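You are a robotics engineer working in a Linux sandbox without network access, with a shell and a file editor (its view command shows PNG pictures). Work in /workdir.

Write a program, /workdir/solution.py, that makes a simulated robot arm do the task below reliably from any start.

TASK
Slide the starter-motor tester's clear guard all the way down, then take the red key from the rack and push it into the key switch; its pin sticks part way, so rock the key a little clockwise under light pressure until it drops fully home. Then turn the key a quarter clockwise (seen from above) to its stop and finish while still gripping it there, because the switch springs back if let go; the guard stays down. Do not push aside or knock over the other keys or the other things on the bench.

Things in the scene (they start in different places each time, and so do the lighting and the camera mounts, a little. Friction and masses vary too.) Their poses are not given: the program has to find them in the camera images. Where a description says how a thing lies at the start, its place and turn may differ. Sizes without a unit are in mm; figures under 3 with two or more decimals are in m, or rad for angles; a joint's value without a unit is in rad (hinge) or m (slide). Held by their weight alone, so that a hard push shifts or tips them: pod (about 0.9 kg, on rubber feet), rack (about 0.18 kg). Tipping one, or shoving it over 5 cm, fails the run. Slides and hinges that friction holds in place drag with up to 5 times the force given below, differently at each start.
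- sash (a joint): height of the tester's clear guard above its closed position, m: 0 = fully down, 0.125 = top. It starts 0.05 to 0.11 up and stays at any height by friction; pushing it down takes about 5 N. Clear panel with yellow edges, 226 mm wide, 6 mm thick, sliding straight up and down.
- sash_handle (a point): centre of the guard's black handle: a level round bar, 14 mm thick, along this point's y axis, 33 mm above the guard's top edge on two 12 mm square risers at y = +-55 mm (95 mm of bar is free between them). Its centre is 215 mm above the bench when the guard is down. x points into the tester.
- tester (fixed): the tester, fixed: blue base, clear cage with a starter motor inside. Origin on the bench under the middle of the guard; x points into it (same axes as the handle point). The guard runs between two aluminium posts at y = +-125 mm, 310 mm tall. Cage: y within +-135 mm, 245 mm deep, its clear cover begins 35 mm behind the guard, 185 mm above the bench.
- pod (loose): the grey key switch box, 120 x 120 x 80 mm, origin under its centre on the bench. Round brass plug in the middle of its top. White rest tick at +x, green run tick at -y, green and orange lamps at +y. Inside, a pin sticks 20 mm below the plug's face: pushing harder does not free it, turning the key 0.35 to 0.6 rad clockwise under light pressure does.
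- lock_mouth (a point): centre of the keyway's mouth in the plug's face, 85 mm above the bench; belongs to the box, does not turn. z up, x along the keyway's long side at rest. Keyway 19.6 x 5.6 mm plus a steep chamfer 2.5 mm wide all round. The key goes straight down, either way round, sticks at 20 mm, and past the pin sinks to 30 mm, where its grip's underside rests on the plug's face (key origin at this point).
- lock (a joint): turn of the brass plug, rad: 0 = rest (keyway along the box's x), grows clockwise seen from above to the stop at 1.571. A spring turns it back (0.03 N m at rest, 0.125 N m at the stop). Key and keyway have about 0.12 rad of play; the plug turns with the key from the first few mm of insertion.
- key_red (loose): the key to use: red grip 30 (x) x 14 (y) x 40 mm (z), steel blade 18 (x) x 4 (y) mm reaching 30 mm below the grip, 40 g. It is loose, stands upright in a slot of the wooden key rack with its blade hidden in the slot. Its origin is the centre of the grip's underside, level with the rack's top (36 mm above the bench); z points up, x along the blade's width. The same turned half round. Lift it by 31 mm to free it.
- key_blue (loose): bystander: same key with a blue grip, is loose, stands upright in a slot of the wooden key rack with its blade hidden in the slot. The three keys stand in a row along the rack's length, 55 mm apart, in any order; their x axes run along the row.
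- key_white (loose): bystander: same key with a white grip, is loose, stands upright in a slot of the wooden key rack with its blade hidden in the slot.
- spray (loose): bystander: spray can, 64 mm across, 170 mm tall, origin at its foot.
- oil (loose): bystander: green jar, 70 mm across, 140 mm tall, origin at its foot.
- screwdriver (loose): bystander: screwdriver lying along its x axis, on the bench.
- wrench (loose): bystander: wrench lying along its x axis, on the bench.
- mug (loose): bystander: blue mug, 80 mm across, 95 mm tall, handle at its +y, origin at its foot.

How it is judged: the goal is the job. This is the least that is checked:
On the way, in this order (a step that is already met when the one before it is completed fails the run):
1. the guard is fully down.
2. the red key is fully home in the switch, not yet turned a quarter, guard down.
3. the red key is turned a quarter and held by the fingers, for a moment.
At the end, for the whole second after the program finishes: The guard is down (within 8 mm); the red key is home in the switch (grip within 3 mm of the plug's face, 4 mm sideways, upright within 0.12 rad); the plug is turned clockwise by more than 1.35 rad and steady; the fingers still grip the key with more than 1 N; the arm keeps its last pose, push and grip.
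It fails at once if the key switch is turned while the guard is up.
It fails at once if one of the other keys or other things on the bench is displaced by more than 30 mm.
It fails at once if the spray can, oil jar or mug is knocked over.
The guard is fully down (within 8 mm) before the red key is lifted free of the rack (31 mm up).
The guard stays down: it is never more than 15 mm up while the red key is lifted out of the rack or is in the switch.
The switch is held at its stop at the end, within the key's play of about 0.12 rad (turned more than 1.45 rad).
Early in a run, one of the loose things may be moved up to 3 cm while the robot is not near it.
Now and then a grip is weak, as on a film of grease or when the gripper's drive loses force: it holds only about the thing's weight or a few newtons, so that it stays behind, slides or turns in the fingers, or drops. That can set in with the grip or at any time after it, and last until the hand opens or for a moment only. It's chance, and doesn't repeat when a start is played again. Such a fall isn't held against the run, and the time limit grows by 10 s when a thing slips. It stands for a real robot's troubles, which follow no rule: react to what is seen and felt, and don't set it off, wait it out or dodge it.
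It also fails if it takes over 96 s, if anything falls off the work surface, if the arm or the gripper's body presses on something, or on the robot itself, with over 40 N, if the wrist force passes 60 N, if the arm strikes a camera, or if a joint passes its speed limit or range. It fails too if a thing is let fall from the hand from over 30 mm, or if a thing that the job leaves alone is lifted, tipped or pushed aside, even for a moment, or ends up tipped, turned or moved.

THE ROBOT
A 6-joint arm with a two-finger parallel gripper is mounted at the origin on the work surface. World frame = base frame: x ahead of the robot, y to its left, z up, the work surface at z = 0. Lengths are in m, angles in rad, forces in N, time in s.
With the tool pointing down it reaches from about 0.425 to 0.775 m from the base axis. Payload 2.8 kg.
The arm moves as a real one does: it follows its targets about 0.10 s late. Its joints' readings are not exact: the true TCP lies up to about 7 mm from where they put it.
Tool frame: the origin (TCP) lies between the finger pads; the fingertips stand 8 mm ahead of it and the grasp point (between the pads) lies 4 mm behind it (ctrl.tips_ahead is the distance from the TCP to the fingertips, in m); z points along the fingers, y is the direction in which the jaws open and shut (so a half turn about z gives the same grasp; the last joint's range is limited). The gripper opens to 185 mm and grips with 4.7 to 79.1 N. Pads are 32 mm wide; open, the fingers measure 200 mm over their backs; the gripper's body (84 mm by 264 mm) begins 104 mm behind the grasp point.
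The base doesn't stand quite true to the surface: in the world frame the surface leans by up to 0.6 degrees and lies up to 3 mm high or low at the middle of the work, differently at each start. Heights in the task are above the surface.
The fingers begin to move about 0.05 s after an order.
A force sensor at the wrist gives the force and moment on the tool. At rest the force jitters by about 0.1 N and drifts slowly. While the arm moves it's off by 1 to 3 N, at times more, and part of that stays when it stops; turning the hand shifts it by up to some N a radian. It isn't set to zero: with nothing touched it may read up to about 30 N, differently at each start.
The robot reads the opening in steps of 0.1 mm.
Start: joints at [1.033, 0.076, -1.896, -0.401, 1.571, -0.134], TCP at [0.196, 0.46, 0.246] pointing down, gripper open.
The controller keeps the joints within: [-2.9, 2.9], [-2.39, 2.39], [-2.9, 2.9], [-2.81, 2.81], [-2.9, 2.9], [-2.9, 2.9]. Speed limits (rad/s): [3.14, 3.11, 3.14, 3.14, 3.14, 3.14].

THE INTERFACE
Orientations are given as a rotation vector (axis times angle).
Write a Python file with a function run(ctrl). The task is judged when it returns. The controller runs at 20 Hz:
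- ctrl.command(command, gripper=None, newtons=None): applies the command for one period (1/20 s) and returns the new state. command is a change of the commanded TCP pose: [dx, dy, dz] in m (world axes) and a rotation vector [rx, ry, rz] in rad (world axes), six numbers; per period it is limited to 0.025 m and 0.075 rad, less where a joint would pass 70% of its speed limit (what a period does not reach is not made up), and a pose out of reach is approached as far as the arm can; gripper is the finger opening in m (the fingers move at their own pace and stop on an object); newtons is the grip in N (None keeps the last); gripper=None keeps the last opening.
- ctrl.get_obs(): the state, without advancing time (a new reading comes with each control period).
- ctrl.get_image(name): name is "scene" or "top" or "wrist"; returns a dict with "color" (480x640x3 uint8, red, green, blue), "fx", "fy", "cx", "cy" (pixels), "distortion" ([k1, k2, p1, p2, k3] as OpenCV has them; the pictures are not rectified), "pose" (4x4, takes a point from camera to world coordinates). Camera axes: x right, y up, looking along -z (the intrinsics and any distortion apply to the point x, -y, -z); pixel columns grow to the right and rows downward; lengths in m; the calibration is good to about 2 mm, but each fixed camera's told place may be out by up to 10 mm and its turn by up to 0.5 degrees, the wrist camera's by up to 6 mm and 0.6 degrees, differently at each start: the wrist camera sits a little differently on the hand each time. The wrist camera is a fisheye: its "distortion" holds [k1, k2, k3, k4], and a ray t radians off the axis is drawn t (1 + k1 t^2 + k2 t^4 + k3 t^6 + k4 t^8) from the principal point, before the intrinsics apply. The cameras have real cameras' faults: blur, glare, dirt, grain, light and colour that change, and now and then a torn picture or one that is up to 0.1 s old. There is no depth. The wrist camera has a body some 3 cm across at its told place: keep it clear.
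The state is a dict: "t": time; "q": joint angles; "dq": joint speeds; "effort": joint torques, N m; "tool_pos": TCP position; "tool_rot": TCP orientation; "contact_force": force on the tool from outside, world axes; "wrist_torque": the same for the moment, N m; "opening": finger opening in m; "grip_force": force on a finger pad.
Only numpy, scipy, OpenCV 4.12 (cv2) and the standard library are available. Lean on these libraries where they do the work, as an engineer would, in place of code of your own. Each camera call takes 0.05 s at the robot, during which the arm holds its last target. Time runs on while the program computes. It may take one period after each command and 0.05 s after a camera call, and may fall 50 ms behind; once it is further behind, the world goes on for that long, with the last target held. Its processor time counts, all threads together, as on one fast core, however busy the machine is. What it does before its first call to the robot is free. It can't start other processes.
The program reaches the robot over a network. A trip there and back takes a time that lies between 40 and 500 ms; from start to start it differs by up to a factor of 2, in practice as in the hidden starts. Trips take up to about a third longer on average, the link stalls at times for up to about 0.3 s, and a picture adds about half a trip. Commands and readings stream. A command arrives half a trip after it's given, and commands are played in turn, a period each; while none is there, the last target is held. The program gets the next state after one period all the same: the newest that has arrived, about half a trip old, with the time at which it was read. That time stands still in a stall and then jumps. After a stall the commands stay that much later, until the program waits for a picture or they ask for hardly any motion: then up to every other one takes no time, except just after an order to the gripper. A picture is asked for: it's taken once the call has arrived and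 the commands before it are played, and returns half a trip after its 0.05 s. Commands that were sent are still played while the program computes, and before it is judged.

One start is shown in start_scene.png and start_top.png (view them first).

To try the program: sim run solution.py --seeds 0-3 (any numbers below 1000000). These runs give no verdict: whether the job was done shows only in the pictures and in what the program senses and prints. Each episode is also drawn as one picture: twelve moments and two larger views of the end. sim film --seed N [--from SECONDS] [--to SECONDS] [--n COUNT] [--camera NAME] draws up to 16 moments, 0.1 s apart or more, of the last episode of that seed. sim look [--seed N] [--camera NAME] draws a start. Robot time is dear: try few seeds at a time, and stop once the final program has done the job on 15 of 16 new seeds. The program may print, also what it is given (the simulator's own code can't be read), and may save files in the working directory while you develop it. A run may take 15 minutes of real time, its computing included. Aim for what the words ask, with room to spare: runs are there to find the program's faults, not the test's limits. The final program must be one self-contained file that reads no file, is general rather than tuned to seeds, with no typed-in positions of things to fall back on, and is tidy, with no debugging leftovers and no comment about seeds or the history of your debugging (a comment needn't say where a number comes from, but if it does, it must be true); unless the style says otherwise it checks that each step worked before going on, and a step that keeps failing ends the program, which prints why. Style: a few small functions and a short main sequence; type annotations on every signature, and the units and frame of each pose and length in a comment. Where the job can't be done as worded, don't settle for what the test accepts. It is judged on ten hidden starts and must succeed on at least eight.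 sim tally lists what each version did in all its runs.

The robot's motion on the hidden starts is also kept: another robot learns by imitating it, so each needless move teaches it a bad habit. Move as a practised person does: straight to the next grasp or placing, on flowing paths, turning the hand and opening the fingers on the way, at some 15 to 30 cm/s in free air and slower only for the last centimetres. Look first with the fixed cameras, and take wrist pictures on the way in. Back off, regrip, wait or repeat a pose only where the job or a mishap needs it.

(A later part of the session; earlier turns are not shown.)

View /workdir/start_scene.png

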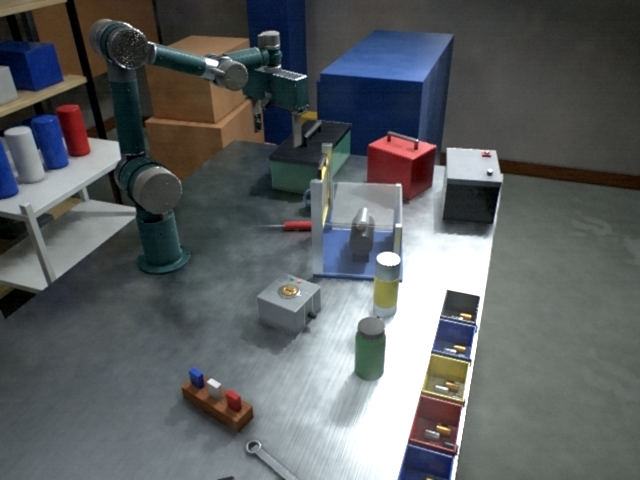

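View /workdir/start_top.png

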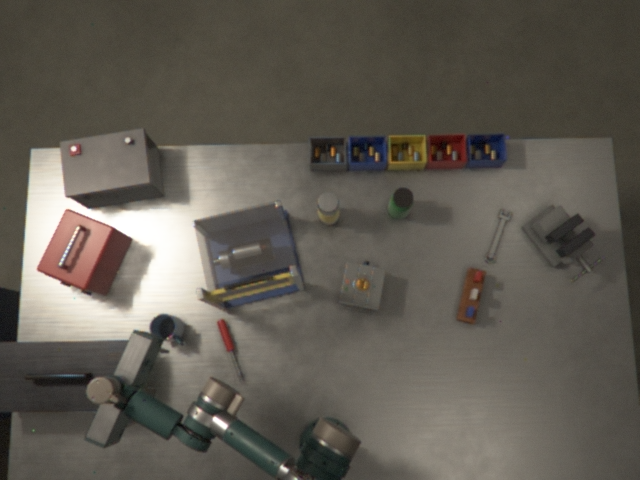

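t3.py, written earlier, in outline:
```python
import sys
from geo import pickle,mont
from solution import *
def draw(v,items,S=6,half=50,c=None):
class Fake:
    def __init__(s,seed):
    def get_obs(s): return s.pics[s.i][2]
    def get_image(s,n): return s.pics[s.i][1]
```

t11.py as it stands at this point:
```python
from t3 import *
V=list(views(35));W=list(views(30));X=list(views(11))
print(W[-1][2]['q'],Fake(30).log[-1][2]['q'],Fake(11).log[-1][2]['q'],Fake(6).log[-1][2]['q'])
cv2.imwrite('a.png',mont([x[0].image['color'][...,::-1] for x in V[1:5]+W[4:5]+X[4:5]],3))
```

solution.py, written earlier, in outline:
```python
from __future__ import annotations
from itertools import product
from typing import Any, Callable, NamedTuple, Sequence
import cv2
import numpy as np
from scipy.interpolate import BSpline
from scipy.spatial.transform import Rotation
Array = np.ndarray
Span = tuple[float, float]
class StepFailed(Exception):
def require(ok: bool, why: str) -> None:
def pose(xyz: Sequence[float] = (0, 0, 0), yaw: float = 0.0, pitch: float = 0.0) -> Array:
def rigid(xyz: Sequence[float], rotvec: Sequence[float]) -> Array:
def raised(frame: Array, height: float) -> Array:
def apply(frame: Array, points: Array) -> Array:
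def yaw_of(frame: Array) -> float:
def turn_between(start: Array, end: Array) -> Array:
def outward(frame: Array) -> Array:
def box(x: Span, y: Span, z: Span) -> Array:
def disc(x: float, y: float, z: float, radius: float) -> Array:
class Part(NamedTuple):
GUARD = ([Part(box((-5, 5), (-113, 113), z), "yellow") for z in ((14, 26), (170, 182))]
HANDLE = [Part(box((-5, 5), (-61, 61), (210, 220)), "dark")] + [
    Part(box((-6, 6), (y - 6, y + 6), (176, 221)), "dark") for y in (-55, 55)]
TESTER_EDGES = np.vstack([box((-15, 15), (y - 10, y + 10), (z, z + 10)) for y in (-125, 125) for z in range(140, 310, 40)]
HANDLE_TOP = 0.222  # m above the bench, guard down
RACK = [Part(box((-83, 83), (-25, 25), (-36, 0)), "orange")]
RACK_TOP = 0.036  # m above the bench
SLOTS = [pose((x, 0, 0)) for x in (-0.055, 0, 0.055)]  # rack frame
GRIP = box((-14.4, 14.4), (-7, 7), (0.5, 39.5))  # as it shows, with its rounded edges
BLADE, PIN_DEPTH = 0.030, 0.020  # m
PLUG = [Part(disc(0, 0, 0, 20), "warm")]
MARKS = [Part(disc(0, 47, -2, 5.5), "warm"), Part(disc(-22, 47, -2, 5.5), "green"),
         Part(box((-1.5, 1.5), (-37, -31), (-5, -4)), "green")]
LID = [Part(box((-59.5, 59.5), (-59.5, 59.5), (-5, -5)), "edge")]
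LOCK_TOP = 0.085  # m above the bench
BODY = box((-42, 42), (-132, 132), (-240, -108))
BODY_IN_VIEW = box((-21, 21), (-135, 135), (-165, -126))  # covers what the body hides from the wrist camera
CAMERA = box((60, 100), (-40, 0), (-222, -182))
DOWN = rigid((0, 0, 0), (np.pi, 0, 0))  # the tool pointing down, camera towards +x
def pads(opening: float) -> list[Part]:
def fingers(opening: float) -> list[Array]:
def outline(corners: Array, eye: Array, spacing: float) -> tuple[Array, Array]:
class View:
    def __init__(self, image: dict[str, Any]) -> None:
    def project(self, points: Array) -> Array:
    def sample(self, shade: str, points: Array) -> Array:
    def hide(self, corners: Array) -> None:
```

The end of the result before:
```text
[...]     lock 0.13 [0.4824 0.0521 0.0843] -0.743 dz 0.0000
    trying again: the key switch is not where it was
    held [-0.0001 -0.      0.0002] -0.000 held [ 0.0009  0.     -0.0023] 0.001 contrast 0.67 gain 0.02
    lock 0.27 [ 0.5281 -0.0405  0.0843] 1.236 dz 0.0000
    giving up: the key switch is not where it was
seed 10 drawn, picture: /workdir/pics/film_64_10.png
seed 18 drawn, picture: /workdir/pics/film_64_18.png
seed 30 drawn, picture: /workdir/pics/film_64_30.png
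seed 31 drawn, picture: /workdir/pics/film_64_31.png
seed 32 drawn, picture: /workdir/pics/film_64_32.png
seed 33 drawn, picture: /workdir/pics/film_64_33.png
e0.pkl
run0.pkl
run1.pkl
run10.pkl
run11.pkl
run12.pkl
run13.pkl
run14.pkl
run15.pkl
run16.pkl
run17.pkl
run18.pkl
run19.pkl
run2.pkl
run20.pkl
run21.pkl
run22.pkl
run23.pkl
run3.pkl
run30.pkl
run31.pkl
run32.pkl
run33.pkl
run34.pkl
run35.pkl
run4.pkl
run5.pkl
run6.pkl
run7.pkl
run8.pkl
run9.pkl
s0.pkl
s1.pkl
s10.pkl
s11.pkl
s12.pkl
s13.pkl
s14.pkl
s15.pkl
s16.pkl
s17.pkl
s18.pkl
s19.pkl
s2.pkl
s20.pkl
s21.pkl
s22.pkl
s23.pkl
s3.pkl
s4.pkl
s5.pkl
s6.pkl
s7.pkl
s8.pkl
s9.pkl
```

```bash
cd /workdir && cat > t11.py <<'E'
from t3 import *
import solution as S, io, contextlib
BAR=box((-28,28),(-133,133),(-240,-114)); HUB=box((-42,42),(-60,60),(-240,-108))
def cl(g,guard,lock):
    points = apply(raised(guard, -guard[2, 3]), TESTER_EDGES)
    local = np.vstack([apply(np.linalg.inv(lock @ pose(yaw=-t) @ g.tool), points) for t in np.linspace(0, STOP_TURN, 24)])
    gaps = np.vstack([np.maximum(b.min(0) - local, local - b.max(0)) for b in (BAR,HUB, CAMERA)])
    return float((np.linalg.norm(np.maximum(gaps, 0), axis=1) + np.minimum(gaps.max(1), 0)).min())
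res={}
for seed in list(range(24))+list(range(30,36)):
    try:
      with contextlib.redirect_stdout(io.StringIO()):
        f=Fake(seed); 
        class F2(Fake):
            def get_image(s,n):
                return [p for p in s.pics if p[0]==n][0][1]
        b=survey(Arm(F2(seed)))
        V=list(views(seed)); view=V[1][0]
        guard = search(view, GUARD + HANDLE, b.guard, 0.042, (-0.1, 0, 0.1), (-0.024, -0.012, 0, 0.012, 0.024), 0.007)[1]
        guard = fit([view, b.first_view], GUARD + HANDLE, guard, (0.01, 0.01, 0.02, 0, 0, 0.1), (0.012, 0.008, 0.005))[1]
        m,lock=max((find_lock(v[0],b.lock) for v in V[1:5]),key=lambda x:x[0])
    except Exception as e: print(seed,e); continue
    res[seed]=(guard,lock)
    post=apply(guard,np.array([0,-.125,0]))[:2]-lock[:2,3]
    print(seed,'%.2f'%m,'post',(post*1000).round(),'d %.0f'%(1000*np.linalg.norm(post)),'lock',lock[:2,3].round(3),'%.2f gy %.2f'%(yaw_of(lock),yaw_of(guard)),'plain %.0f'%(1000*cl(grasp_with(False,0),guard,lock)))
    if cl(grasp_with(False,0),guard,lock)<.012:
        L=np.arange(-4,9)*.1
        print('    lean  ',(L*10).round().astype(int))
        for a in (0,1): print('   ',a,'    ',np.array([1000*cl(grasp_with(a,l),guard,lock) for l in L]).round().astype(int))
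pickle.dump(res,open('data/lay.pkl','wb'))
E
python3 t11.py
```

```text
0 0.98 post [ 70. 298.] d 306 lock [ 0.449 -0.048] 0.19 gy -0.32 plain 159
1 1.00 post [-30. 284.] d 286 lock [ 0.607 -0.072] -0.08 gy 0.18 plain 139
2 1.00 post [ 12. 233.] d 233 lock [ 0.447 -0.123] -0.37 gy -0.54 plain 70
3 1.00 post [  0. 174.] d 174 lock [ 0.546 -0.041] -0.27 gy 0.07 plain 30
4 1.00 post [ 55. 170.] d 179 lock [ 0.53  -0.065] -0.27 gy 0.17 plain 27
5 1.00 post [ -5. 170.] d 170 lock [ 0.566 -0.044] -0.38 gy -0.06 plain 29
6 1.00 post [-18. 114.] d 116 lock [0.514 0.047] -0.14 gy -0.10 plain -9
    lean   [-4 -3 -2 -1  0  1  2  3  4  5  6  7  8]
    0      [-28 -27 -28 -28  -9   3  15  25  19  13   6  -2  -8]
    1      [-25 -28 -28 -28 -27 -27 -28 -28 -28 -31 -41 -40 -40]
7 1.00 post [ 24. 193.] d 195 lock [ 0.554 -0.05 ] 0.26 gy -0.28 plain 47
8 1.00 post [-50. 363.] d 367 lock [ 0.608 -0.152] -0.11 gy 0.11 plain 221
9 1.00 post [155.  59.] d 166 lock [0.496 0.052] 0.32 gy 0.22 plain 14
10 1.00 post [121. 237.] d 266 lock [ 0.544 -0.11 ] 0.27 gy 0.00 plain 115
11 1.00 post [ 82. 116.] d 142 lock [ 0.419 -0.028] -0.31 gy -0.13 plain -7
    lean   [-4 -3 -2 -1  0  1  2  3  4  5  6  7  8]
    0      [-26 -22 -17 -11  -7 -10 -10 -10  -9  -5  -5  -4   0]
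    1      [ 31  21  11   0  -7 -11 -17 -23 -26 -27 -30 -41 -39]
12 1.00 post [160. 162.] d 228 lock [ 0.483 -0.071] -0.31 gy 0.01 plain 74
13 1.00 post [ 44. 228.] d 232 lock [ 0.496 -0.117] -0.41 gy -0.32 plain 85
14 1.00 post [-122.  276.] d 302 lock [ 0.628 -0.006] 0.17 gy 0.06 plain 142
15 0.95 post [-200.  315.] d 373 lock [ 0.663 -0.091] -0.13 gy -0.53 plain 58
16 1.00 post [  5. 204.] d 204 lock [ 0.515 -0.078] 0.27 gy 0.03 plain 58
17 1.00 post [-48. 341.] d 345 lock [ 0.486 -0.19 ] 0.08 gy -0.49 plain 138
18 1.00 post [ 34. 181.] d 185 lock [0.553 0.036] 0.05 gy -0.10 plain 38
19 1.00 post [ 31. 219.] d 221 lock [ 0.418 -0.119] 0.03 gy -0.17 plain 75
20 1.00 post [151. 153.] d 215 lock [ 0.432 -0.099] 0.39 gy 0.21 plain 61
21 1.00 post [-14. 225.] d 225 lock [ 0.439 -0.105] -0.31 gy -0.37 plain 68
22 1.00 post [ 42. 248.] d 252 lock [ 0.464 -0.087] 0.27 gy 0.06 plain 103
23 0.99 post [-13. 277.] d 278 lock [ 0.483 -0.06 ] -0.24 gy -0.21 plain 127
30 1.00 post [18. 91.] d 92 lock [ 0.506 -0.01 ] -0.33 gy 0.03 plain -27
    lean   [-4 -3 -2 -1  0  1  2  3  4  5  6  7  8]
    0      [-35 -28 -28 -28 -27 -18  -7   3  14  12   5   1  -4]
    1      [-13 -23 -28 -28 -27 -28 -28 -28 -35 -42 -40 -38 -39]
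31 1.00 post [-99. 325.] d 340 lock [ 0.636 -0.147] -0.27 gy -0.05 plain 178
32 1.00 post [-18. 332.] d 332 lock [ 0.49  -0.086] 0.12 gy -0.25 plain 175
33 1.00 post [ 84. 269.] d 282 lock [ 0.507 -0.114] 0.02 gy 0.31 plain 129
34 0.98 post [-87. 241.] d 256 lock [ 0.529 -0.078] 0.32 gy -0.04 plain 98
35 0.88 post [-42. 141.] d 147 lock [ 0.499 -0.036] 0.36 gy -0.08 plain -1
    lean   [-4 -3 -2 -1  0  1  2  3  4  5  6  7  8]
    0      [-27 -17 -12  -5  -1  -1  -1  -1   1  11   5  -2  -9]
    1      [  9   9   0  -1  -2  -6 -10 -19 -24 -26 -27 -36 -35]
```

```bash
cd /workdir && cat > t12.py <<'E'
from t3 import *
V=list(views(35)); ims=[]
g=pose([0.4777,-0.0186,0.0849],.323)
for v,t,o in V[1:5]:
    m,l=find_lock(v,g); print(o['t'],o['opening'])
    ims.append(draw(v,[(PLUG+MARKS+LID,l)],S=3,half=90))
cv2.imwrite('a.png',mont(ims,2))
E
python3 t12.py
```

View /workdir/a.png

```text
lock 0.65 [ 0.478  -0.0108  0.0848] 0.292 dz -0.0001
3.3167 0.040063999999999995
lock 0.69 [ 0.4777 -0.0186  0.0848] 0.323 dz -0.0001
9.6083 0.040063999999999995
lock 0.88 [ 0.4991 -0.0362  0.0848] 0.361 dz -0.0001
12.675 0.046976
lock 0.38 [0.524  0.017  0.0849] 1.285 dz -0.0000
17.175 0.029696
```

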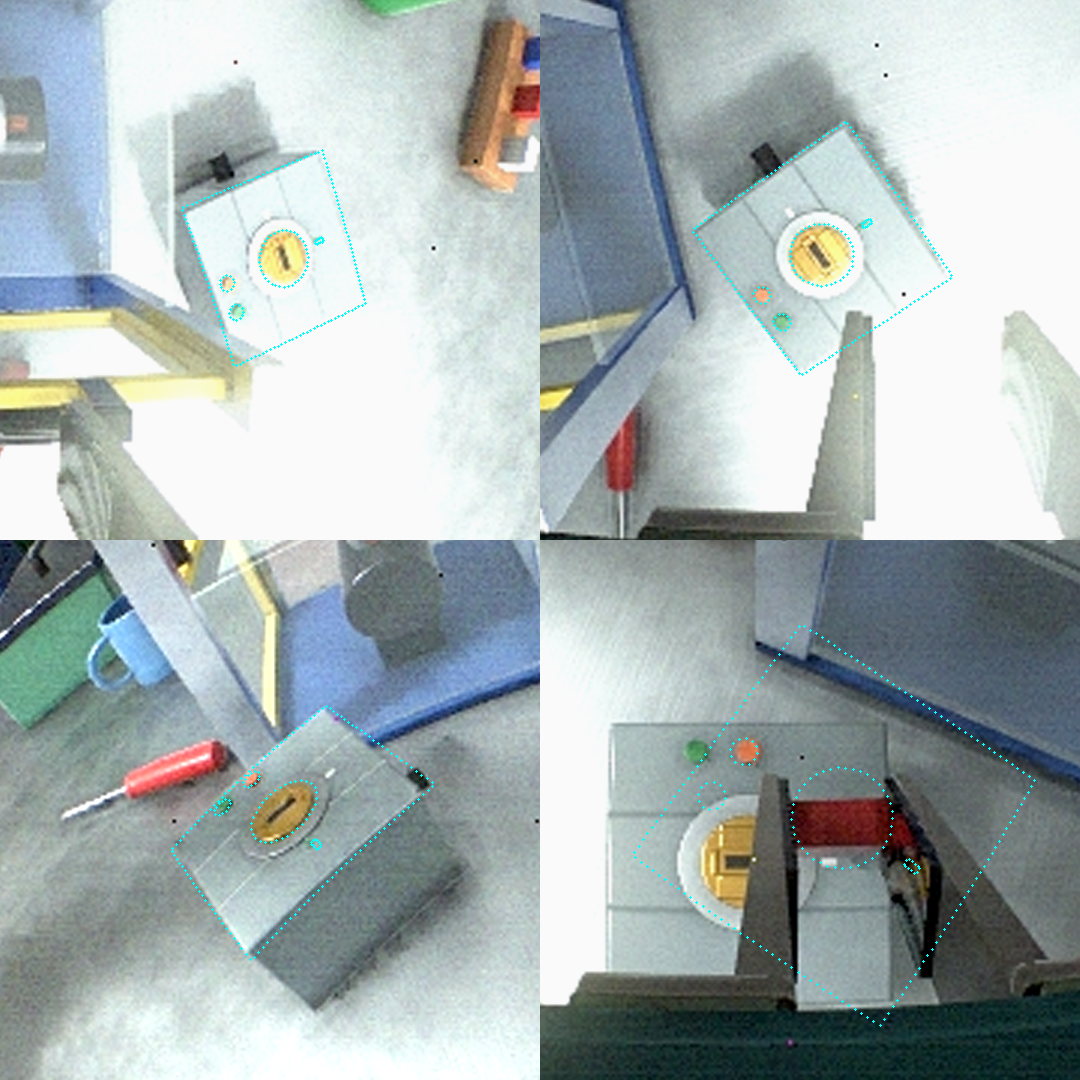

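```bash
cd /workdir && cat > t13.py <<'E'
from t3 import *
import io, contextlib
R=pickle.load(open('data/lay.pkl','rb'))
for seed,(guard,lock) in R.items():
    V=list(views(seed)); out=[]
    with contextlib.redirect_stdout(io.StringIO()):
        est=[find_lock(v,lock) for v,t,o in V]
    ref=[l for (m,l),(v,t,o) in zip(est,V) if o['opening']<.034 and m>.8]
    ref=ref[0] if ref else lock
    print(seed,' | '.join('%4.1fs %.2f %s %.2f'%(o['t'],m,((l-ref)[:2,3]*1000).round().astype(int),yaw_of(l)-yaw_of(ref)) for (m,l),(v,t,o) in list(zip(est,V))[1:6]))
E
python3 t13.py
```

```text
0  3.6s 0.87 [-4 18] -0.01 | 11.0s 0.00 [-54 -54] -0.00 | 15.0s 0.98 [0 0] 0.00 | 21.5s 0.96 [ 0 -2] -0.02 | 24.6s 0.94 [-1 -1] -0.05
1  3.3s 0.99 [-26  12] 0.00 | 11.0s 1.00 [-1 -1] -0.01 | 14.9s 1.00 [0 0] 0.00 | 21.6s 0.95 [1 0] -0.00 | 24.8s 0.91 [0 0] -0.00
2  3.8s 1.00 [-3 -1] -0.01 | 11.0s 0.00 [-57 -55] -0.01 | 14.6s 1.00 [0 0] 0.00 | 20.8s 0.96 [ 0 -1] -0.00 | 24.0s 0.46 [-2 -1] 0.16
3  3.6s 1.00 [-3  4] 0.01 | 11.2s 1.00 [ 0 -2] -0.00 | 15.2s 1.00 [0 0] 0.00 | 20.8s 0.97 [ 0 -1] -0.00 | 24.0s 0.92 [-1  0] 0.00
4  3.7s 0.77 [-20   7] -0.00 |  9.7s 0.99 [-2  0] 0.01 | 11.7s 0.99 [0 1] -0.00 | 15.4s 1.00 [0 0] 0.00 | 24.1s 0.91 [ 0 -1] 0.00
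5  3.5s 1.00 [ 23 -11] -0.01 |  7.5s 0.90 [-2  2] -0.00 | 10.7s 0.83 [ 1 -1] -0.00 | 14.1s 1.00 [0 0] 0.00 | 21.4s 0.98 [0 0] -0.00
6  3.6s 1.00 [-26   2] -0.01 | 10.7s 0.86 [0 2] -0.02 | 15.1s 0.99 [0 0] 0.00 | 23.1s 0.88 [ 1 -1] -0.02 | 25.8s 0.71 [-1 -3] -0.72
7  3.7s 0.99 [12  6] -0.00 |  7.4s 0.96 [-1 -1] -0.01 | 11.2s 0.73 [0 1] -0.02 | 15.6s 1.00 [0 0] 0.00 | 23.7s 0.91 [ 1 -1] -0.00
8  3.2s 0.96 [-4 -2] -0.00 | 10.8s 0.98 [-1 -2] -0.00 | 14.5s 1.00 [0 0] 0.00 | 23.5s 0.89 [-2 -1] -0.01
9  3.6s 0.12 [ 59 -31] -1.55 |  8.3s 0.16 [ 33 -51] -0.90 | 11.8s 0.92 [ 2 -3] -0.00 | 16.1s 1.00 [0 0] 0.00 | 24.7s 0.89 [-1 -1] -0.00
10  4.0s 0.91 [-9 21] -0.01 | 11.7s 0.65 [ 1 -1] -0.01 | 15.5s 1.00 [0 0] 0.00 | 23.4s 0.93 [ 1 -1] -0.02
11  3.6s 0.57 [  6 -26] 0.96 | 10.1s 1.00 [-2 -1] -0.00 | 13.5s 1.00 [ 0 -2] -0.00 | 17.4s 0.87 [0 0] 0.00 | 28.1s 0.28 [ 4 10] -0.33
12  4.0s 1.00 [-2  1] 0.01 | 11.2s 0.99 [1 0] 0.00 | 14.9s 1.00 [0 0] 0.00 | 23.6s 0.94 [ 0 -1] -0.01
13  3.6s 1.00 [-1 -2] -0.01 | 11.1s 1.00 [ 1 -1] 0.00 | 14.9s 1.00 [0 0] 0.00 | 24.7s 0.89 [-1  0] -0.00
14  3.0s 0.99 [-24   7] -0.01 | 10.8s 0.76 [2 0] 0.01 | 15.3s 1.00 [0 0] 0.00 | 24.6s 0.94 [ 0 -2] 0.00
15  3.8s 0.61 [-24  -7] 0.00 | 11.7s 0.90 [ 0 -4] 0.00 | 12.1s 0.94 [ 0 -4] -0.00 | 15.7s 0.90 [0 0] 0.00 | 23.0s 0.88 [-1 -1] -0.01
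16  3.1s 0.43 [-4 -4] -0.00 | 10.9s 1.00 [1 0] -0.01 | 14.4s 1.00 [0 0] 0.00 | 22.8s 0.91 [ 1 -1] 0.00
17  4.0s 0.79 [-6 11] -0.01 | 12.2s 1.00 [ 2 -2] 0.00 | 16.3s 1.00 [0 0] 0.00 | 24.0s 0.97 [-1 -3] -0.02
18  3.9s 0.95 [-3 -2] -0.00 | 10.4s 1.00 [-1  0] -0.00 | 13.0s 0.80 [2 2] -0.00 | 18.0s 1.00 [0 0] 0.00 | 26.4s 0.91 [-1 -1] -0.01
19  3.5s 1.00 [-21 -12] -0.01 | 11.1s 0.35 [ 38 -61] -1.47 | 14.7s 0.28 [ 47 -53] -0.90 | 18.9s 1.00 [0 0] 0.00 | 27.1s 0.82 [ 0 -1] -0.01
20  3.7s 0.52 [-3  2] -1.76 | 12.2s 0.31 [21  0] -1.89 | 16.5s 1.00 [0 0] 0.00 | 25.7s 0.91 [ 1 -2] -0.03
21  3.9s 0.91 [-1 -5] 0.01 | 11.7s 0.30 [50  1] -0.05 | 15.5s 1.00 [0 0] 0.00 | 24.2s 0.94 [ 0 -1] 0.01
22  3.2s 0.99 [-18   9] 0.01 | 12.8s 0.42 [ 62 -32] -0.85 | 16.7s 1.00 [0 0] 0.00 | 25.2s 1.00 [ 0 -1] -0.00
23  3.5s 0.96 [-3 -4] 0.01 | 11.5s 0.96 [2 0] 0.01 | 15.9s 0.99 [0 0] 0.00 | 25.3s 0.97 [ 1 -1] 0.01
30  3.5s 0.49 [-2 65] 0.55 | 10.5s 1.00 [2 3] -0.02 | 13.7s 0.88 [0 3] -0.01 | 18.1s 0.99 [0 0] 0.00
31  3.2s 0.94 [-4 -6] 0.01 | 11.1s 1.00 [ 0 -1] 0.01 | 14.8s 1.00 [ 0 -1] 0.01 | 18.7s 1.00 [0 0] 0.00 | 26.5s 0.97 [-1 -1] 0.00
32  3.9s 0.86 [-30  -8] -0.01 | 12.4s 1.00 [2 2] -0.01 | 16.5s 1.00 [0 0] 0.00 | 25.5s 0.94 [0 0] -0.11
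33  3.2s 0.99 [-3  3] 0.02 | 11.8s 0.33 [ 50 -42] -0.34 | 15.6s 1.00 [0 0] 0.00 | 26.8s 0.22 [ 4 -9] -1.80
34  3.1s 0.97 [ 15 -10] 0.00 | 11.5s 0.86 [ 3 -6] 0.00 | 15.7s 0.97 [0 0] 0.00 | 23.9s 0.92 [ 0 -1] -0.00
35  3.3s 0.66 [-21  25] -0.07 |  9.6s 0.70 [-21  18] -0.04 | 12.7s 0.88 [0 0] -0.00 | 17.2s 0.39 [25 53] 0.92 | 17.6s 0.42 [25 54] 0.94
```

```bash
cd /workdir && tail -45 ex2.py; ls pics | tail -5
```

```text
                return self.turn_to_stop()
            except StepFailed as why:
                require(tries_left > 0, str(why))
                print(f"taking the key afresh: {why}")
                self.regrip()


DEBUG = True  #D


def run(ctrl: Any) -> None:
    np.set_printoptions(precision=4, suppress=True, linewidth=150)  #D
    arm = Arm(ctrl)
    try:
        bench = attempt(lambda: survey(arm))
        bench = attempt(lambda: reach_guard(arm, bench))
        attempt(lambda: push_guard(arm, bench.guard))
        bench, plan = plan_grasp(arm, bench)
        lock, grasp = attempt(lambda: fetch_key(arm, bench, plan))
        keyway = Keyway(arm, lock, grasp, plan)
        attempt(keyway.enter)
        keyway.switch_on()
        arm.look(0)  #D
    except StepFailed as why:
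        print(f"giving up: {why}")

def run(ctrl):
    np.set_printoptions(precision=4, suppress=True)
    arm=Arm(ctrl);b=reach_guard(arm,survey(arm));push_guard(arm,b.guard)
    T=raised(b.guard,-b.guard[2,3]);arm.opening=.014
    def at(x,y,z,yaw=0,lean=0): return T@pose((x,y,z),yaw,lean)@DOWN
    def probe(tag,x,y,z,d,n=.04,**k):
        arm.glide(at(x,y,z,**k),speed=.15);arm.wait(.6);arm.tare();s=0
        while np.linalg.norm(arm.force)<2.5 and s<n:
            s+=.0002*arm.fresh;arm.step(at(*(np.array([x,y,z])+s*np.array(d)),**k))
        print(tag,(np.linalg.inv(T)@arm.tool)[:3,3],arm.force.round(1),'s',round(s,4))
        arm.step(at(*(np.array([x,y,z])+(s-.004)*np.array(d)),**k));arm.glide(at(x,y,z,**k),speed=.1)
    arm.glide(at(0,0,.36));arm.glide(at(0,-.235,.36))
    probe('bottom on post top',0,-.235,.21,(0,0,-1))
    arm.glide(at(0,-.29,.21))
    probe('end on post',0,-.278,.15,(0,1,0),.03)
    arm.glide(at(-.065,-.29,.15))
    probe('front on post',-.062,-.235,.15,(1,0,0),.035)
    arm.glide(at(-.065,-.29,.15));arm.glide(at(.065,-.29,.15))
    probe('back on post',.062,-.235,.15,(-1,0,0),.035)
look_8.png
look_9.png
part_0_6.png
part_1_0.png
part_2_1.png
```

```bash
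cd /workdir && ls -t pics | head -5; sim film --help; sim film --seed 14 --from 10 --n 4 --camera scene
```

```text
film_65_14.png
film_64_35.png
film_64_34.png
film_64_33.png
film_64_32.png
usage: sim film [-h] [--seed SEED] [--from START] [--to STOP] [--n N]
                [--camera CAMERA]

options:
  -h, --help       show this help message and exit
  --seed SEED
  --from START
  --to STOP
  --n N
  --camera CAMERA
picture: /workdir/pics/part_3_14.png
```

View /workdir/pics/part_3_14.png

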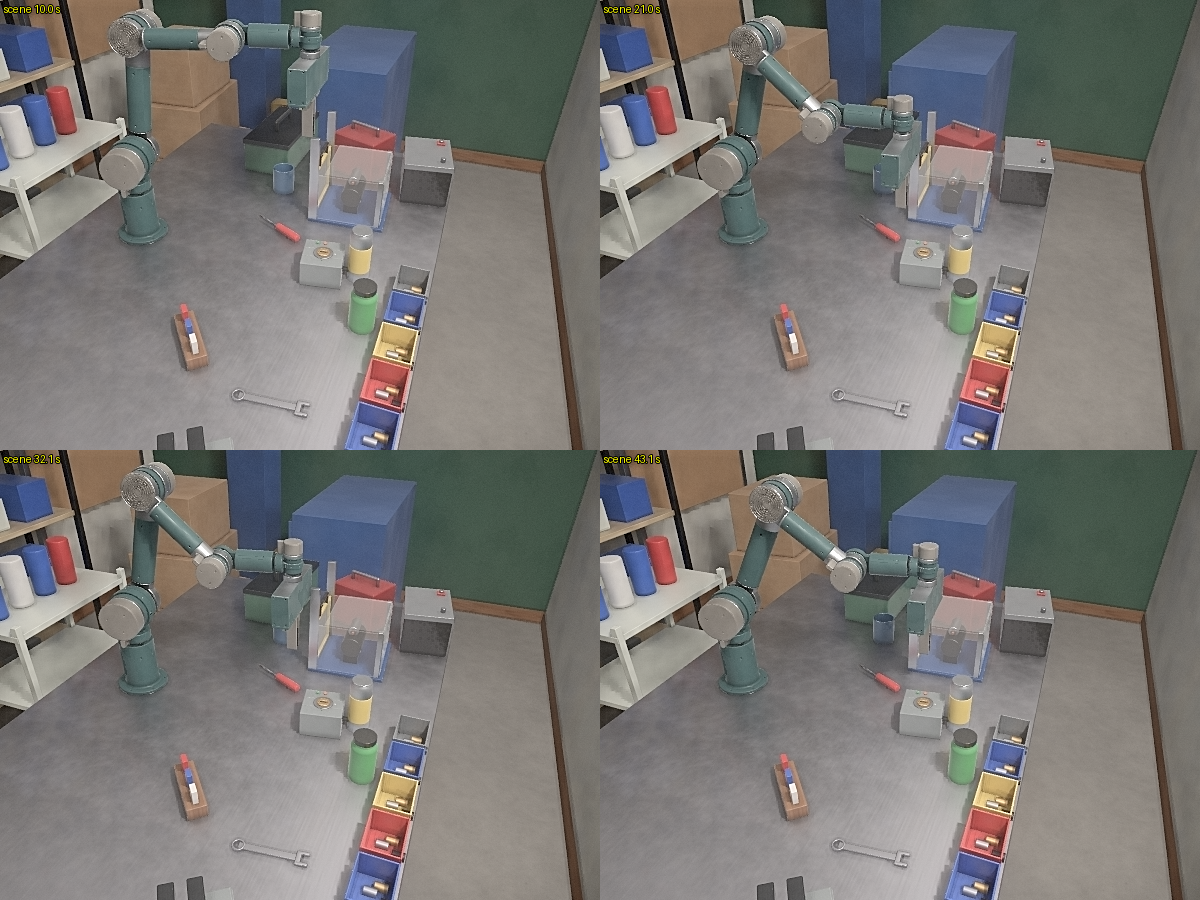

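```bash
cd /workdir && cat > t14.py <<'E'
from t3 import *
ims=[]
X,Y=np.meshgrid(np.arange(.95,.25,-.0025),np.arange(.55,-.6,-.0025),indexing='ij')
for seed in list(range(24)):
    f=Fake(seed);im=[p for p in f.pics if p[0]=='top'][0][1];v=View(im)
    px=v.project(np.dstack([X,Y,0*X+.08]))
    o=cv2.remap(im['color'][...,::-1].copy(),px,None,cv2.INTER_LINEAR)
    cv2.putText(o,str(seed),(5,20),0,.7,(0,255,255),2);ims.append(o)
cv2.imwrite('a.png',mont(ims,4))
E
python3 t14.py
```

View /workdir/a.png

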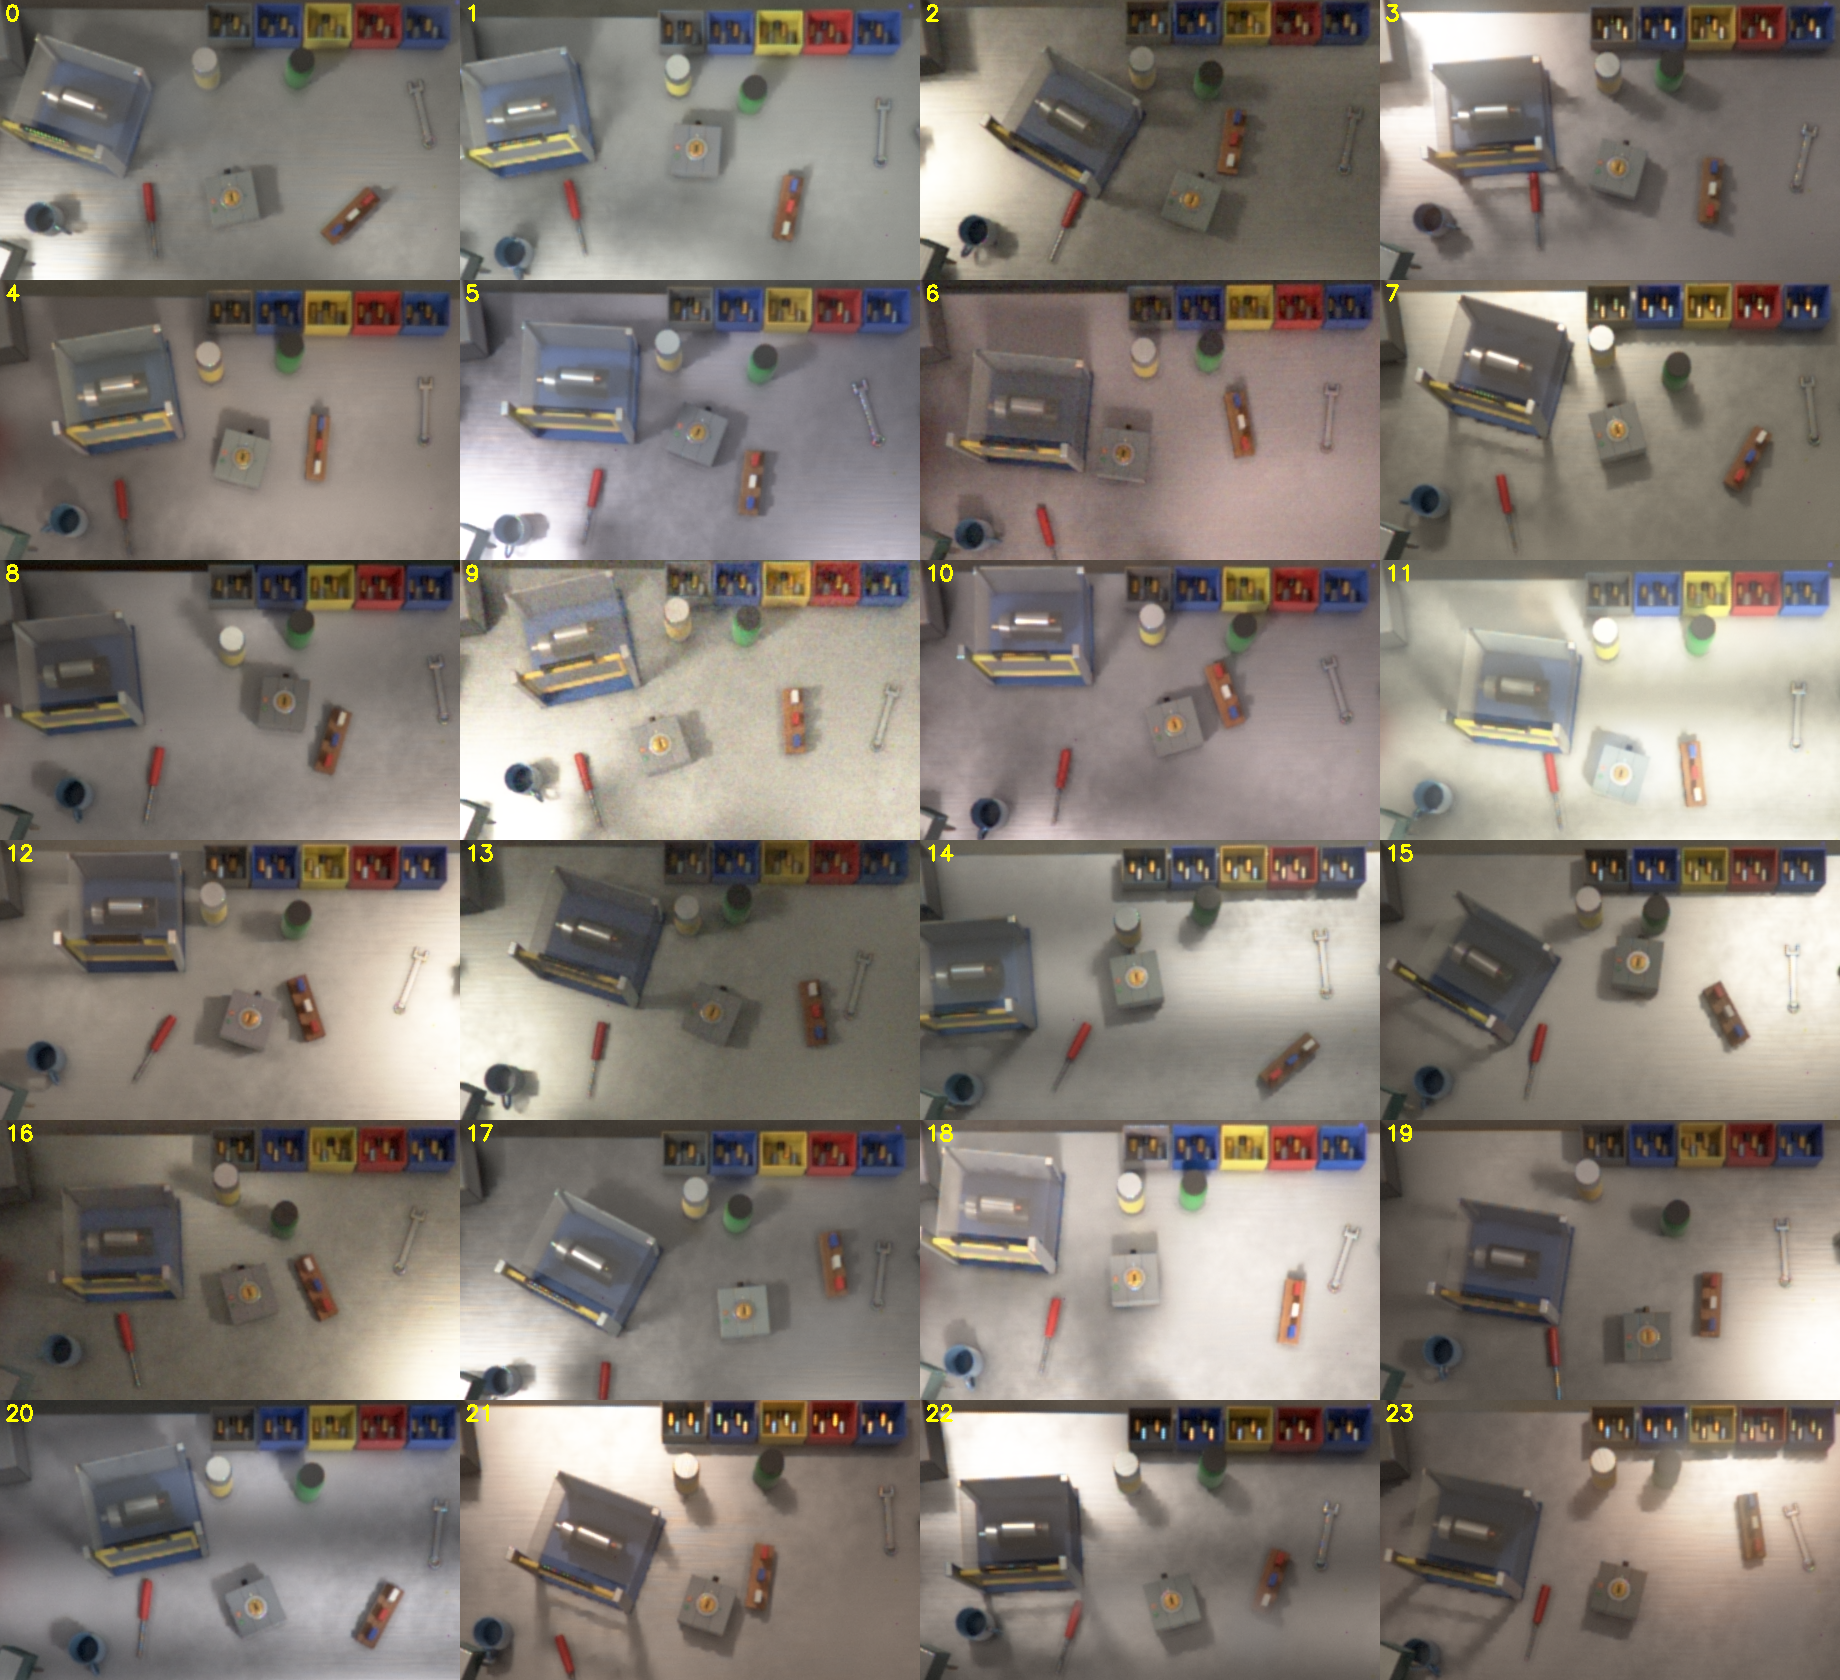

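```bash
cd /workdir && awk '/^seed 32/{p=1} /^seed 33/{p=0} p' o.log | awk '/seat/{p=1} p' | head -60; awk '/^seed 34/{p=1} /^seed 35/{p=0} p' o.log | awk '/seat/{p=1} p' | head -60
```

```text
    seat 0.0298 turn 0.60 t 22.4 [-1.5292  5.7564  5.4497]
      22.51 cmd 32.3 0.61 [  0.1  -0.2 -29.8] 0.601 [-2.3  6.7  7.8] 0.150 0.0138 40
      22.56 cmd 32.3 0.63 [  0.2  -0.3 -29.9] 0.601 [-3.3  6.9  9.6] 0.150 0.0138 40
      22.59 cmd 32.3 0.66 [  0.2  -0.3 -29.9] 0.601 [-4.3  7.1 11.1] 0.170 0.0138 40
      22.64 cmd 32.3 0.70 [  0.3  -0.3 -29.9] 0.601 [-5.5  7.5 12.9] 0.163 0.0138 40
      22.70 cmd 32.3 0.75 [  0.4  -0.4 -29.9] 0.601 [-7.1  7.9 15.3] 0.153 0.0138 40
      22.76 cmd 32.2 0.80 [  0.4  -0.4 -30. ] 0.601 [-8.4  8.2 17.5] 0.163 0.0138 40
      22.81 cmd 32.0 0.85 [  0.5  -0.4 -30. ] 0.601 [-9.8  8.8 19.4] 0.154 0.0138 40
      22.86 cmd 31.6 0.90 [  0.5  -0.4 -30. ] 0.601 [-10.8   9.3  21.3] 0.159 0.0138 40
      22.91 cmd 31.2 0.95 [  0.6  -0.6 -30. ] 0.605 [-8.3  8.3 18.8] 0.177 0.0138 40
      22.95 cmd 30.9 1.00 [  0.6  -0.6 -30. ] 0.615 [-8.9  8.6 20. ] 0.173 0.0138 40
      23.00 cmd 30.6 1.05 [  0.6  -0.6 -30. ] 0.634 [-9.2  8.6 19.9] 0.192 0.0138 40
      23.03 cmd 30.2 1.10 [  0.6  -0.6 -30. ] 0.653 [-9.4  8.9 19.4] 0.179 0.0138 40
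      23.08 cmd 29.9 1.15 [  0.6  -0.6 -30. ] 0.688 [-9.3  8.6 19.7] 0.208 0.0138 40
      23.12 cmd 29.6 1.20 [  0.6  -0.6 -30. ] 0.717 [-9.4  9.1 19.8] 0.207 0.0138 40
      23.17 cmd 29.2 1.25 [  0.6  -0.6 -30. ] 0.764 [-8.9  9.4 19.9] 0.194 0.0138 40
      23.21 cmd 28.9 1.30 [  0.6  -0.6 -30. ] 0.804 [-9.   9.  19.9] 0.210 0.0138 40
      23.27 cmd 28.5 1.35 [  0.6  -0.6 -30. ] 0.871 [-8.8  9.4 19.7] 0.221 0.0138 40
      23.35 cmd 28.2 1.40 [  0.6  -0.6 -30. ] 0.945 [-8.2  9.6 19.8] 0.242 0.0138 40
      23.40 cmd 27.9 1.45 [  0.6  -0.6 -30. ] 0.995 [-7.3  9.8 20.3] 0.241 0.0138 40
      23.45 cmd 27.5 1.50 [  0.5  -0.6 -30. ] 1.045 [-4.9  8.9 22.3] 0.251 0.0138 40
      23.51 cmd 27.0 1.54 [  0.4  -0.6 -30. ] 1.104 [ 0.2  7.9 16.5] 0.267 0.0138 40
      23.56 cmd 26.9 1.57 [  0.2  -0.5 -29.9] 1.154 [ 4.6  6.  11.7] 0.253 0.0138 40
      23.61 cmd 26.9 1.59 [  0.1  -0.4 -29.9] 1.204 [6.5 5.5 8.3] 0.285 0.0138 40
      23.64 cmd 26.9 1.61 [ -0.2  -0.5 -29.8] 1.237 [6.1 5.1 7.7] 0.287 0.0138 40
      23.71 cmd 26.9 1.63 [ -0.6  -0.6 -29.8] 1.304 [6.1 4.  6.6] 0.276 0.0138 40
      23.76 cmd 26.9 1.64 [ -1.   -0.6 -29.8] 1.354 [5.8 3.9 4.9] 0.288 0.0138 40
      23.81 cmd 26.9 1.65 [ -1.4  -0.6 -29.8] 1.404 [5.2 3.6 4.5] 0.284 0.0138 40
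      23.83 cmd 26.9 1.66 [ -1.6  -0.6 -29.8] 1.429 [5.  3.7 4. ] 0.280 0.0138 40
      23.88 cmd 26.9 1.66 [ -1.9  -0.6 -29.8] 1.468 [5.2 3.6 2.7] 0.278 0.0138 40
      23.95 cmd 27.0 1.67 [ -2.5  -0.5 -29.7] 1.529 [4.5 2.7 0.9] 0.291 0.0138 40
      24.00 cmd 27.2 1.68 [ -2.8  -0.4 -29.7] 1.561 [4.3 2.8 0.8] 0.272 0.0138 40
      24.05 cmd 27.3 1.68 [ -2.8  -0.4 -29.7] 1.587 [4.7 2.5 0.3] 0.284 0.0138 40
      24.09 cmd 27.5 1.69 [ -2.8  -0.4 -29.7] 1.605 [4.4 3.1 0.5] 0.287 0.0138 40
      24.11 cmd 27.6 1.69 [ -2.8  -0.4 -29.7] 1.611 [4.4 2.8 0.5] 0.263 0.0138 40
      24.20 cmd 27.8 1.70 [ -2.9  -0.4 -29.7] 1.638 [5.5 2.7 0.8] 0.281 0.0138 40
      24.25 cmd 27.9 1.71 [ -3.   -0.4 -29.7] 1.649 [ 3.6  2.8 -2. ] 0.276 0.0138 40
      24.27 cmd 28.1 1.71 [ -3.1  -0.3 -29.7] 1.654 [ 3.   2.7 -3. ] 0.267 0.0138 40
      24.30 cmd 28.2 1.72 [ -3.3  -0.2 -29.7] 1.658 [ 2.3  3.  -3.8] 0.268 0.0138 40
      24.39 cmd 28.4 1.72 [ -3.2  -0.3 -29.3] 1.671 [ 0.2  3.8 -4.1] 0.276 0.0138 40
      24.45 cmd 28.5 1.73 [ -2.9  -0.4 -28.9] 1.678 [ 0.7  3.5 -3.6] 0.265 0.0138 40
      24.51 cmd 28.7 1.74 [ -2.6  -0.6 -28.5] 1.685 [ 0.2  3.  -3.7] 0.256 0.0138 40
      24.56 cmd 28.8 1.74 [ -2.3  -0.6 -28.3] 1.691 [ 0.5  2.5 -3.5] 0.264 0.0138 40
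      24.57 cmd 29.0 1.75 [ -2.2  -0.6 -28.3] 1.693 [ 0.5  2.5 -3.3] 0.270 0.0138 40
      24.62 cmd 29.1 1.75 [ -2.   -0.5 -28.1] 1.698 [ 0.8  2.9 -3.4] 0.266 0.0138 40
      24.69 cmd 29.3 1.76 [ -1.9  -0.4 -28.1] 1.706 [ 0.8  3.1 -3.5] 0.261 0.0138 40
      24.75 cmd 29.4 1.77 [ -1.8  -0.3 -28. ] 1.713 [ 0.9  2.6 -3.3] 0.276 0.0138 40
      24.80 cmd 29.6 1.77 [ -1.7  -0.2 -28. ] 1.719 [ 0.4  2.5 -3.9] 0.251 0.0138 40
      24.80 cmd 29.6 1.77 [ -1.7  -0.2 -28. ] 1.719 [ 0.4  2.5 -3.9] 0.251 0.0138 40
    stop 1.719 1.773 t 24.8 [ 0.4439  2.5102 -3.8698] -0.015
      25.08 cmd 29.6 1.77 [  0.2  -0.3 -26.7] 1.753 [ 0.6  2.7 -3.7] 0.253 0.0138 40
seed 32 drawn, picture: /workdir/pics/film_64_32.png
    seat 0.0285 turn 0.45 t 21.0 [ 0.9613 -2.1846  4.6371]
      21.07 cmd 30.4 0.46 [  0.   -0.1 -28.6] 0.450 [-0.6 -2.1  6.7] 0.088 0.0138 40
      21.12 cmd 30.4 0.48 [  0.1  -0.1 -28.6] 0.450 [-1.4 -2.2  8. ] 0.099 0.0138 40
      21.17 cmd 30.4 0.51 [  0.1  -0.2 -28.6] 0.450 [-2.4 -2.   9.3] 0.088 0.0138 40
      21.23 cmd 30.4 0.55 [  0.2  -0.2 -28.7] 0.450 [-3.4 -2.  11. ] 0.089 0.0138 40
      21.27 cmd 30.4 0.60 [  0.2  -0.2 -28.7] 0.451 [-3.4 -1.9 11.8] 0.103 0.0138 40
      21.32 cmd 30.4 0.65 [  0.3  -0.3 -28.7] 0.458 [-4.6 -1.9 12.4] 0.118 0.0138 40
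      21.37 cmd 30.4 0.70 [  0.3  -0.3 -28.7] 0.470 [-4.1 -2.2 11.8] 0.115 0.0138 40
      21.42 cmd 30.4 0.75 [  0.3  -0.3 -28.7] 0.493 [-4.  -2.1 11.8] 0.125 0.0138 40
      21.45 cmd 30.4 0.80 [  0.3  -0.3 -28.7] 0.513 [-3.9 -2.3 11.7] 0.128 0.0138 40
      21.52 cmd 30.4 0.85 [  0.3  -0.3 -28.7] 0.574 [-3.1 -2.9 11.1] 0.121 0.0138 40
      21.57 cmd 30.4 0.90 [  0.3  -0.3 -28.7] 0.622 [-2.6 -3.  10.8] 0.122 0.0138 40
      21.62 cmd 30.4 0.95 [  0.3  -0.4 -28.7] 0.662 [-2.  -3.3 10.4] 0.116 0.0138 40
      21.68 cmd 30.4 1.00 [  0.3  -0.4 -28.7] 0.720 [-1.9 -3.6 10.3] 0.128 0.0138 40
      21.73 cmd 30.4 1.05 [  0.2  -0.4 -28.7] 0.770 [-1.9 -3.1  9.3] 0.119 0.0138 40
      21.77 cmd 30.4 1.10 [  0.2  -0.5 -28.7] 0.812 [-2.  -3.7  9.3] 0.115 0.0138 40
      21.83 cmd 30.4 1.15 [  0.2  -0.5 -28.7] 0.878 [-1.7 -3.6  9.9] 0.090 0.0138 40
      21.88 cmd 30.4 1.20 [  0.2  -0.5 -28.7] 0.920 [-1.5 -3.9  9.6] 0.110 0.0138 40
      21.93 cmd 30.4 1.25 [  0.2  -0.5 -28.7] 0.970 [-1.9 -3.9  9.2] 0.094 0.0138 40
      21.98 cmd 30.4 1.30 [  0.2  -0.6 -28.7] 1.020 [-2.5 -4.3  9.8] 0.075 0.0138 40
      22.02 cmd 30.4 1.35 [  0.1  -0.6 -28.7] 1.070 [-2.1 -3.7  9.1] 0.073 0.0138 40
      22.07 cmd 30.4 1.40 [  0.1  -0.6 -28.7] 1.120 [-2.  -4.  10.1] 0.040 0.0138 40
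      22.11 cmd 30.4 1.45 [  0.1  -0.6 -28.7] 1.153 [-2.1 -4.   9.6] 0.048 0.0138 40
      22.17 cmd 30.4 1.50 [  0.1  -0.7 -28.7] 1.212 [-2.4 -4.3 10.1] 0.037 0.0138 40
      22.23 cmd 30.4 1.54 [  0.1  -0.7 -28.7] 1.270 [-3.  -4.  10.2] -0.000 0.0138 40
      22.27 cmd 30.4 1.57 [  0.1  -0.7 -28.7] 1.320 [-2.8 -3.8 10.3] 0.003 0.0138 40
      22.32 cmd 30.4 1.59 [  0.1  -0.8 -28.7] 1.370 [-3.2 -3.6 10. ] -0.020 0.0138 40
      22.38 cmd 30.4 1.61 [  0.   -0.8 -28.7] 1.420 [-3.8 -4.2 11.2] -0.038 0.0138 40
      22.43 cmd 30.4 1.63 [  0.   -0.8 -28.7] 1.468 [-4.1 -3.7 10.8] -0.061 0.0138 40
      22.44 cmd 30.4 1.64 [  0.   -0.8 -28.7] 1.483 [-4.2 -4.2 10.7] -0.074 0.0138 40
      22.52 cmd 30.4 1.65 [  0.   -0.8 -28.7] 1.540 [-4.7 -4.4 11.2] -0.103 0.0138 40
      22.56 cmd 30.4 1.66 [  0.   -0.9 -28.7] 1.565 [-4.6 -4.  11.4] -0.101 0.0138 40
      22.62 cmd 30.4 1.66 [ -0.   -0.9 -28.7] 1.594 [-4.7 -3.6 11.7] -0.126 0.0138 40
      22.68 cmd 30.4 1.67 [ -0.   -0.9 -28.7] 1.616 [-5.2 -3.4 11.8] -0.120 0.0138 40
      22.73 cmd 30.4 1.68 [ -0.   -0.9 -28.7] 1.631 [-5.2 -3.5 11.6] -0.132 0.0138 40
      22.77 cmd 30.4 1.68 [ -0.   -0.9 -28.7] 1.643 [-5.3 -3.7 11.9] -0.130 0.0138 40
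      22.83 cmd 30.4 1.69 [ -0.   -0.9 -28.7] 1.654 [-5.7 -3.6 11.8] -0.133 0.0138 40
      22.88 cmd 30.4 1.69 [ -0.   -0.9 -28.7] 1.661 [-5.6 -3.8 11.7] -0.141 0.0138 40
      22.93 cmd 30.4 1.70 [ -0.   -0.9 -28.7] 1.667 [-5.6 -3.6 11.9] -0.128 0.0138 40
      22.98 cmd 30.4 1.71 [ -0.   -0.9 -28.7] 1.674 [-5.9 -3.9 12.1] -0.138 0.0138 40
      23.02 cmd 30.4 1.71 [ -0.   -0.9 -28.7] 1.680 [-6.  -3.9 12.1] -0.149 0.0138 40
      23.04 cmd 30.4 1.72 [ -0.   -0.9 -28.7] 1.682 [-6.  -3.7 11.9] -0.154 0.0138 40
      23.09 cmd 30.4 1.72 [ -0.   -0.9 -28.7] 1.688 [-5.8 -3.8 12. ] -0.150 0.0138 40
      23.17 cmd 30.4 1.73 [ -0.   -0.9 -28.7] 1.697 [-6.1 -3.5 12. ] -0.150 0.0138 40
      23.23 cmd 30.4 1.74 [ -0.   -0.9 -28.7] 1.704 [-6.1 -3.4 12. ] -0.115 0.0138 40
      23.28 cmd 30.4 1.74 [ -0.   -0.9 -28.7] 1.711 [-6.4 -3.6 12.4] -0.087 0.0138 40
      23.31 cmd 30.4 1.75 [ -0.   -0.9 -28.7] 1.714 [-6.3 -3.6 12.3] -0.062 0.0138 40
      23.31 cmd 30.4 1.75 [ -0.   -0.9 -28.7] 1.714 [-6.3 -3.6 12.3] -0.062 0.0138 40
    stop 1.714 1.749 t 23.3 [-6.3174 -3.5978 12.2551] 0.073
      23.62 cmd 30.4 1.75 [  0.   -0.9 -28.7] 1.747 [-5.  -2.5 11.6] 0.087 0.0138 40
seed 34 drawn, picture: /workdir/pics/film_64_34.png
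```

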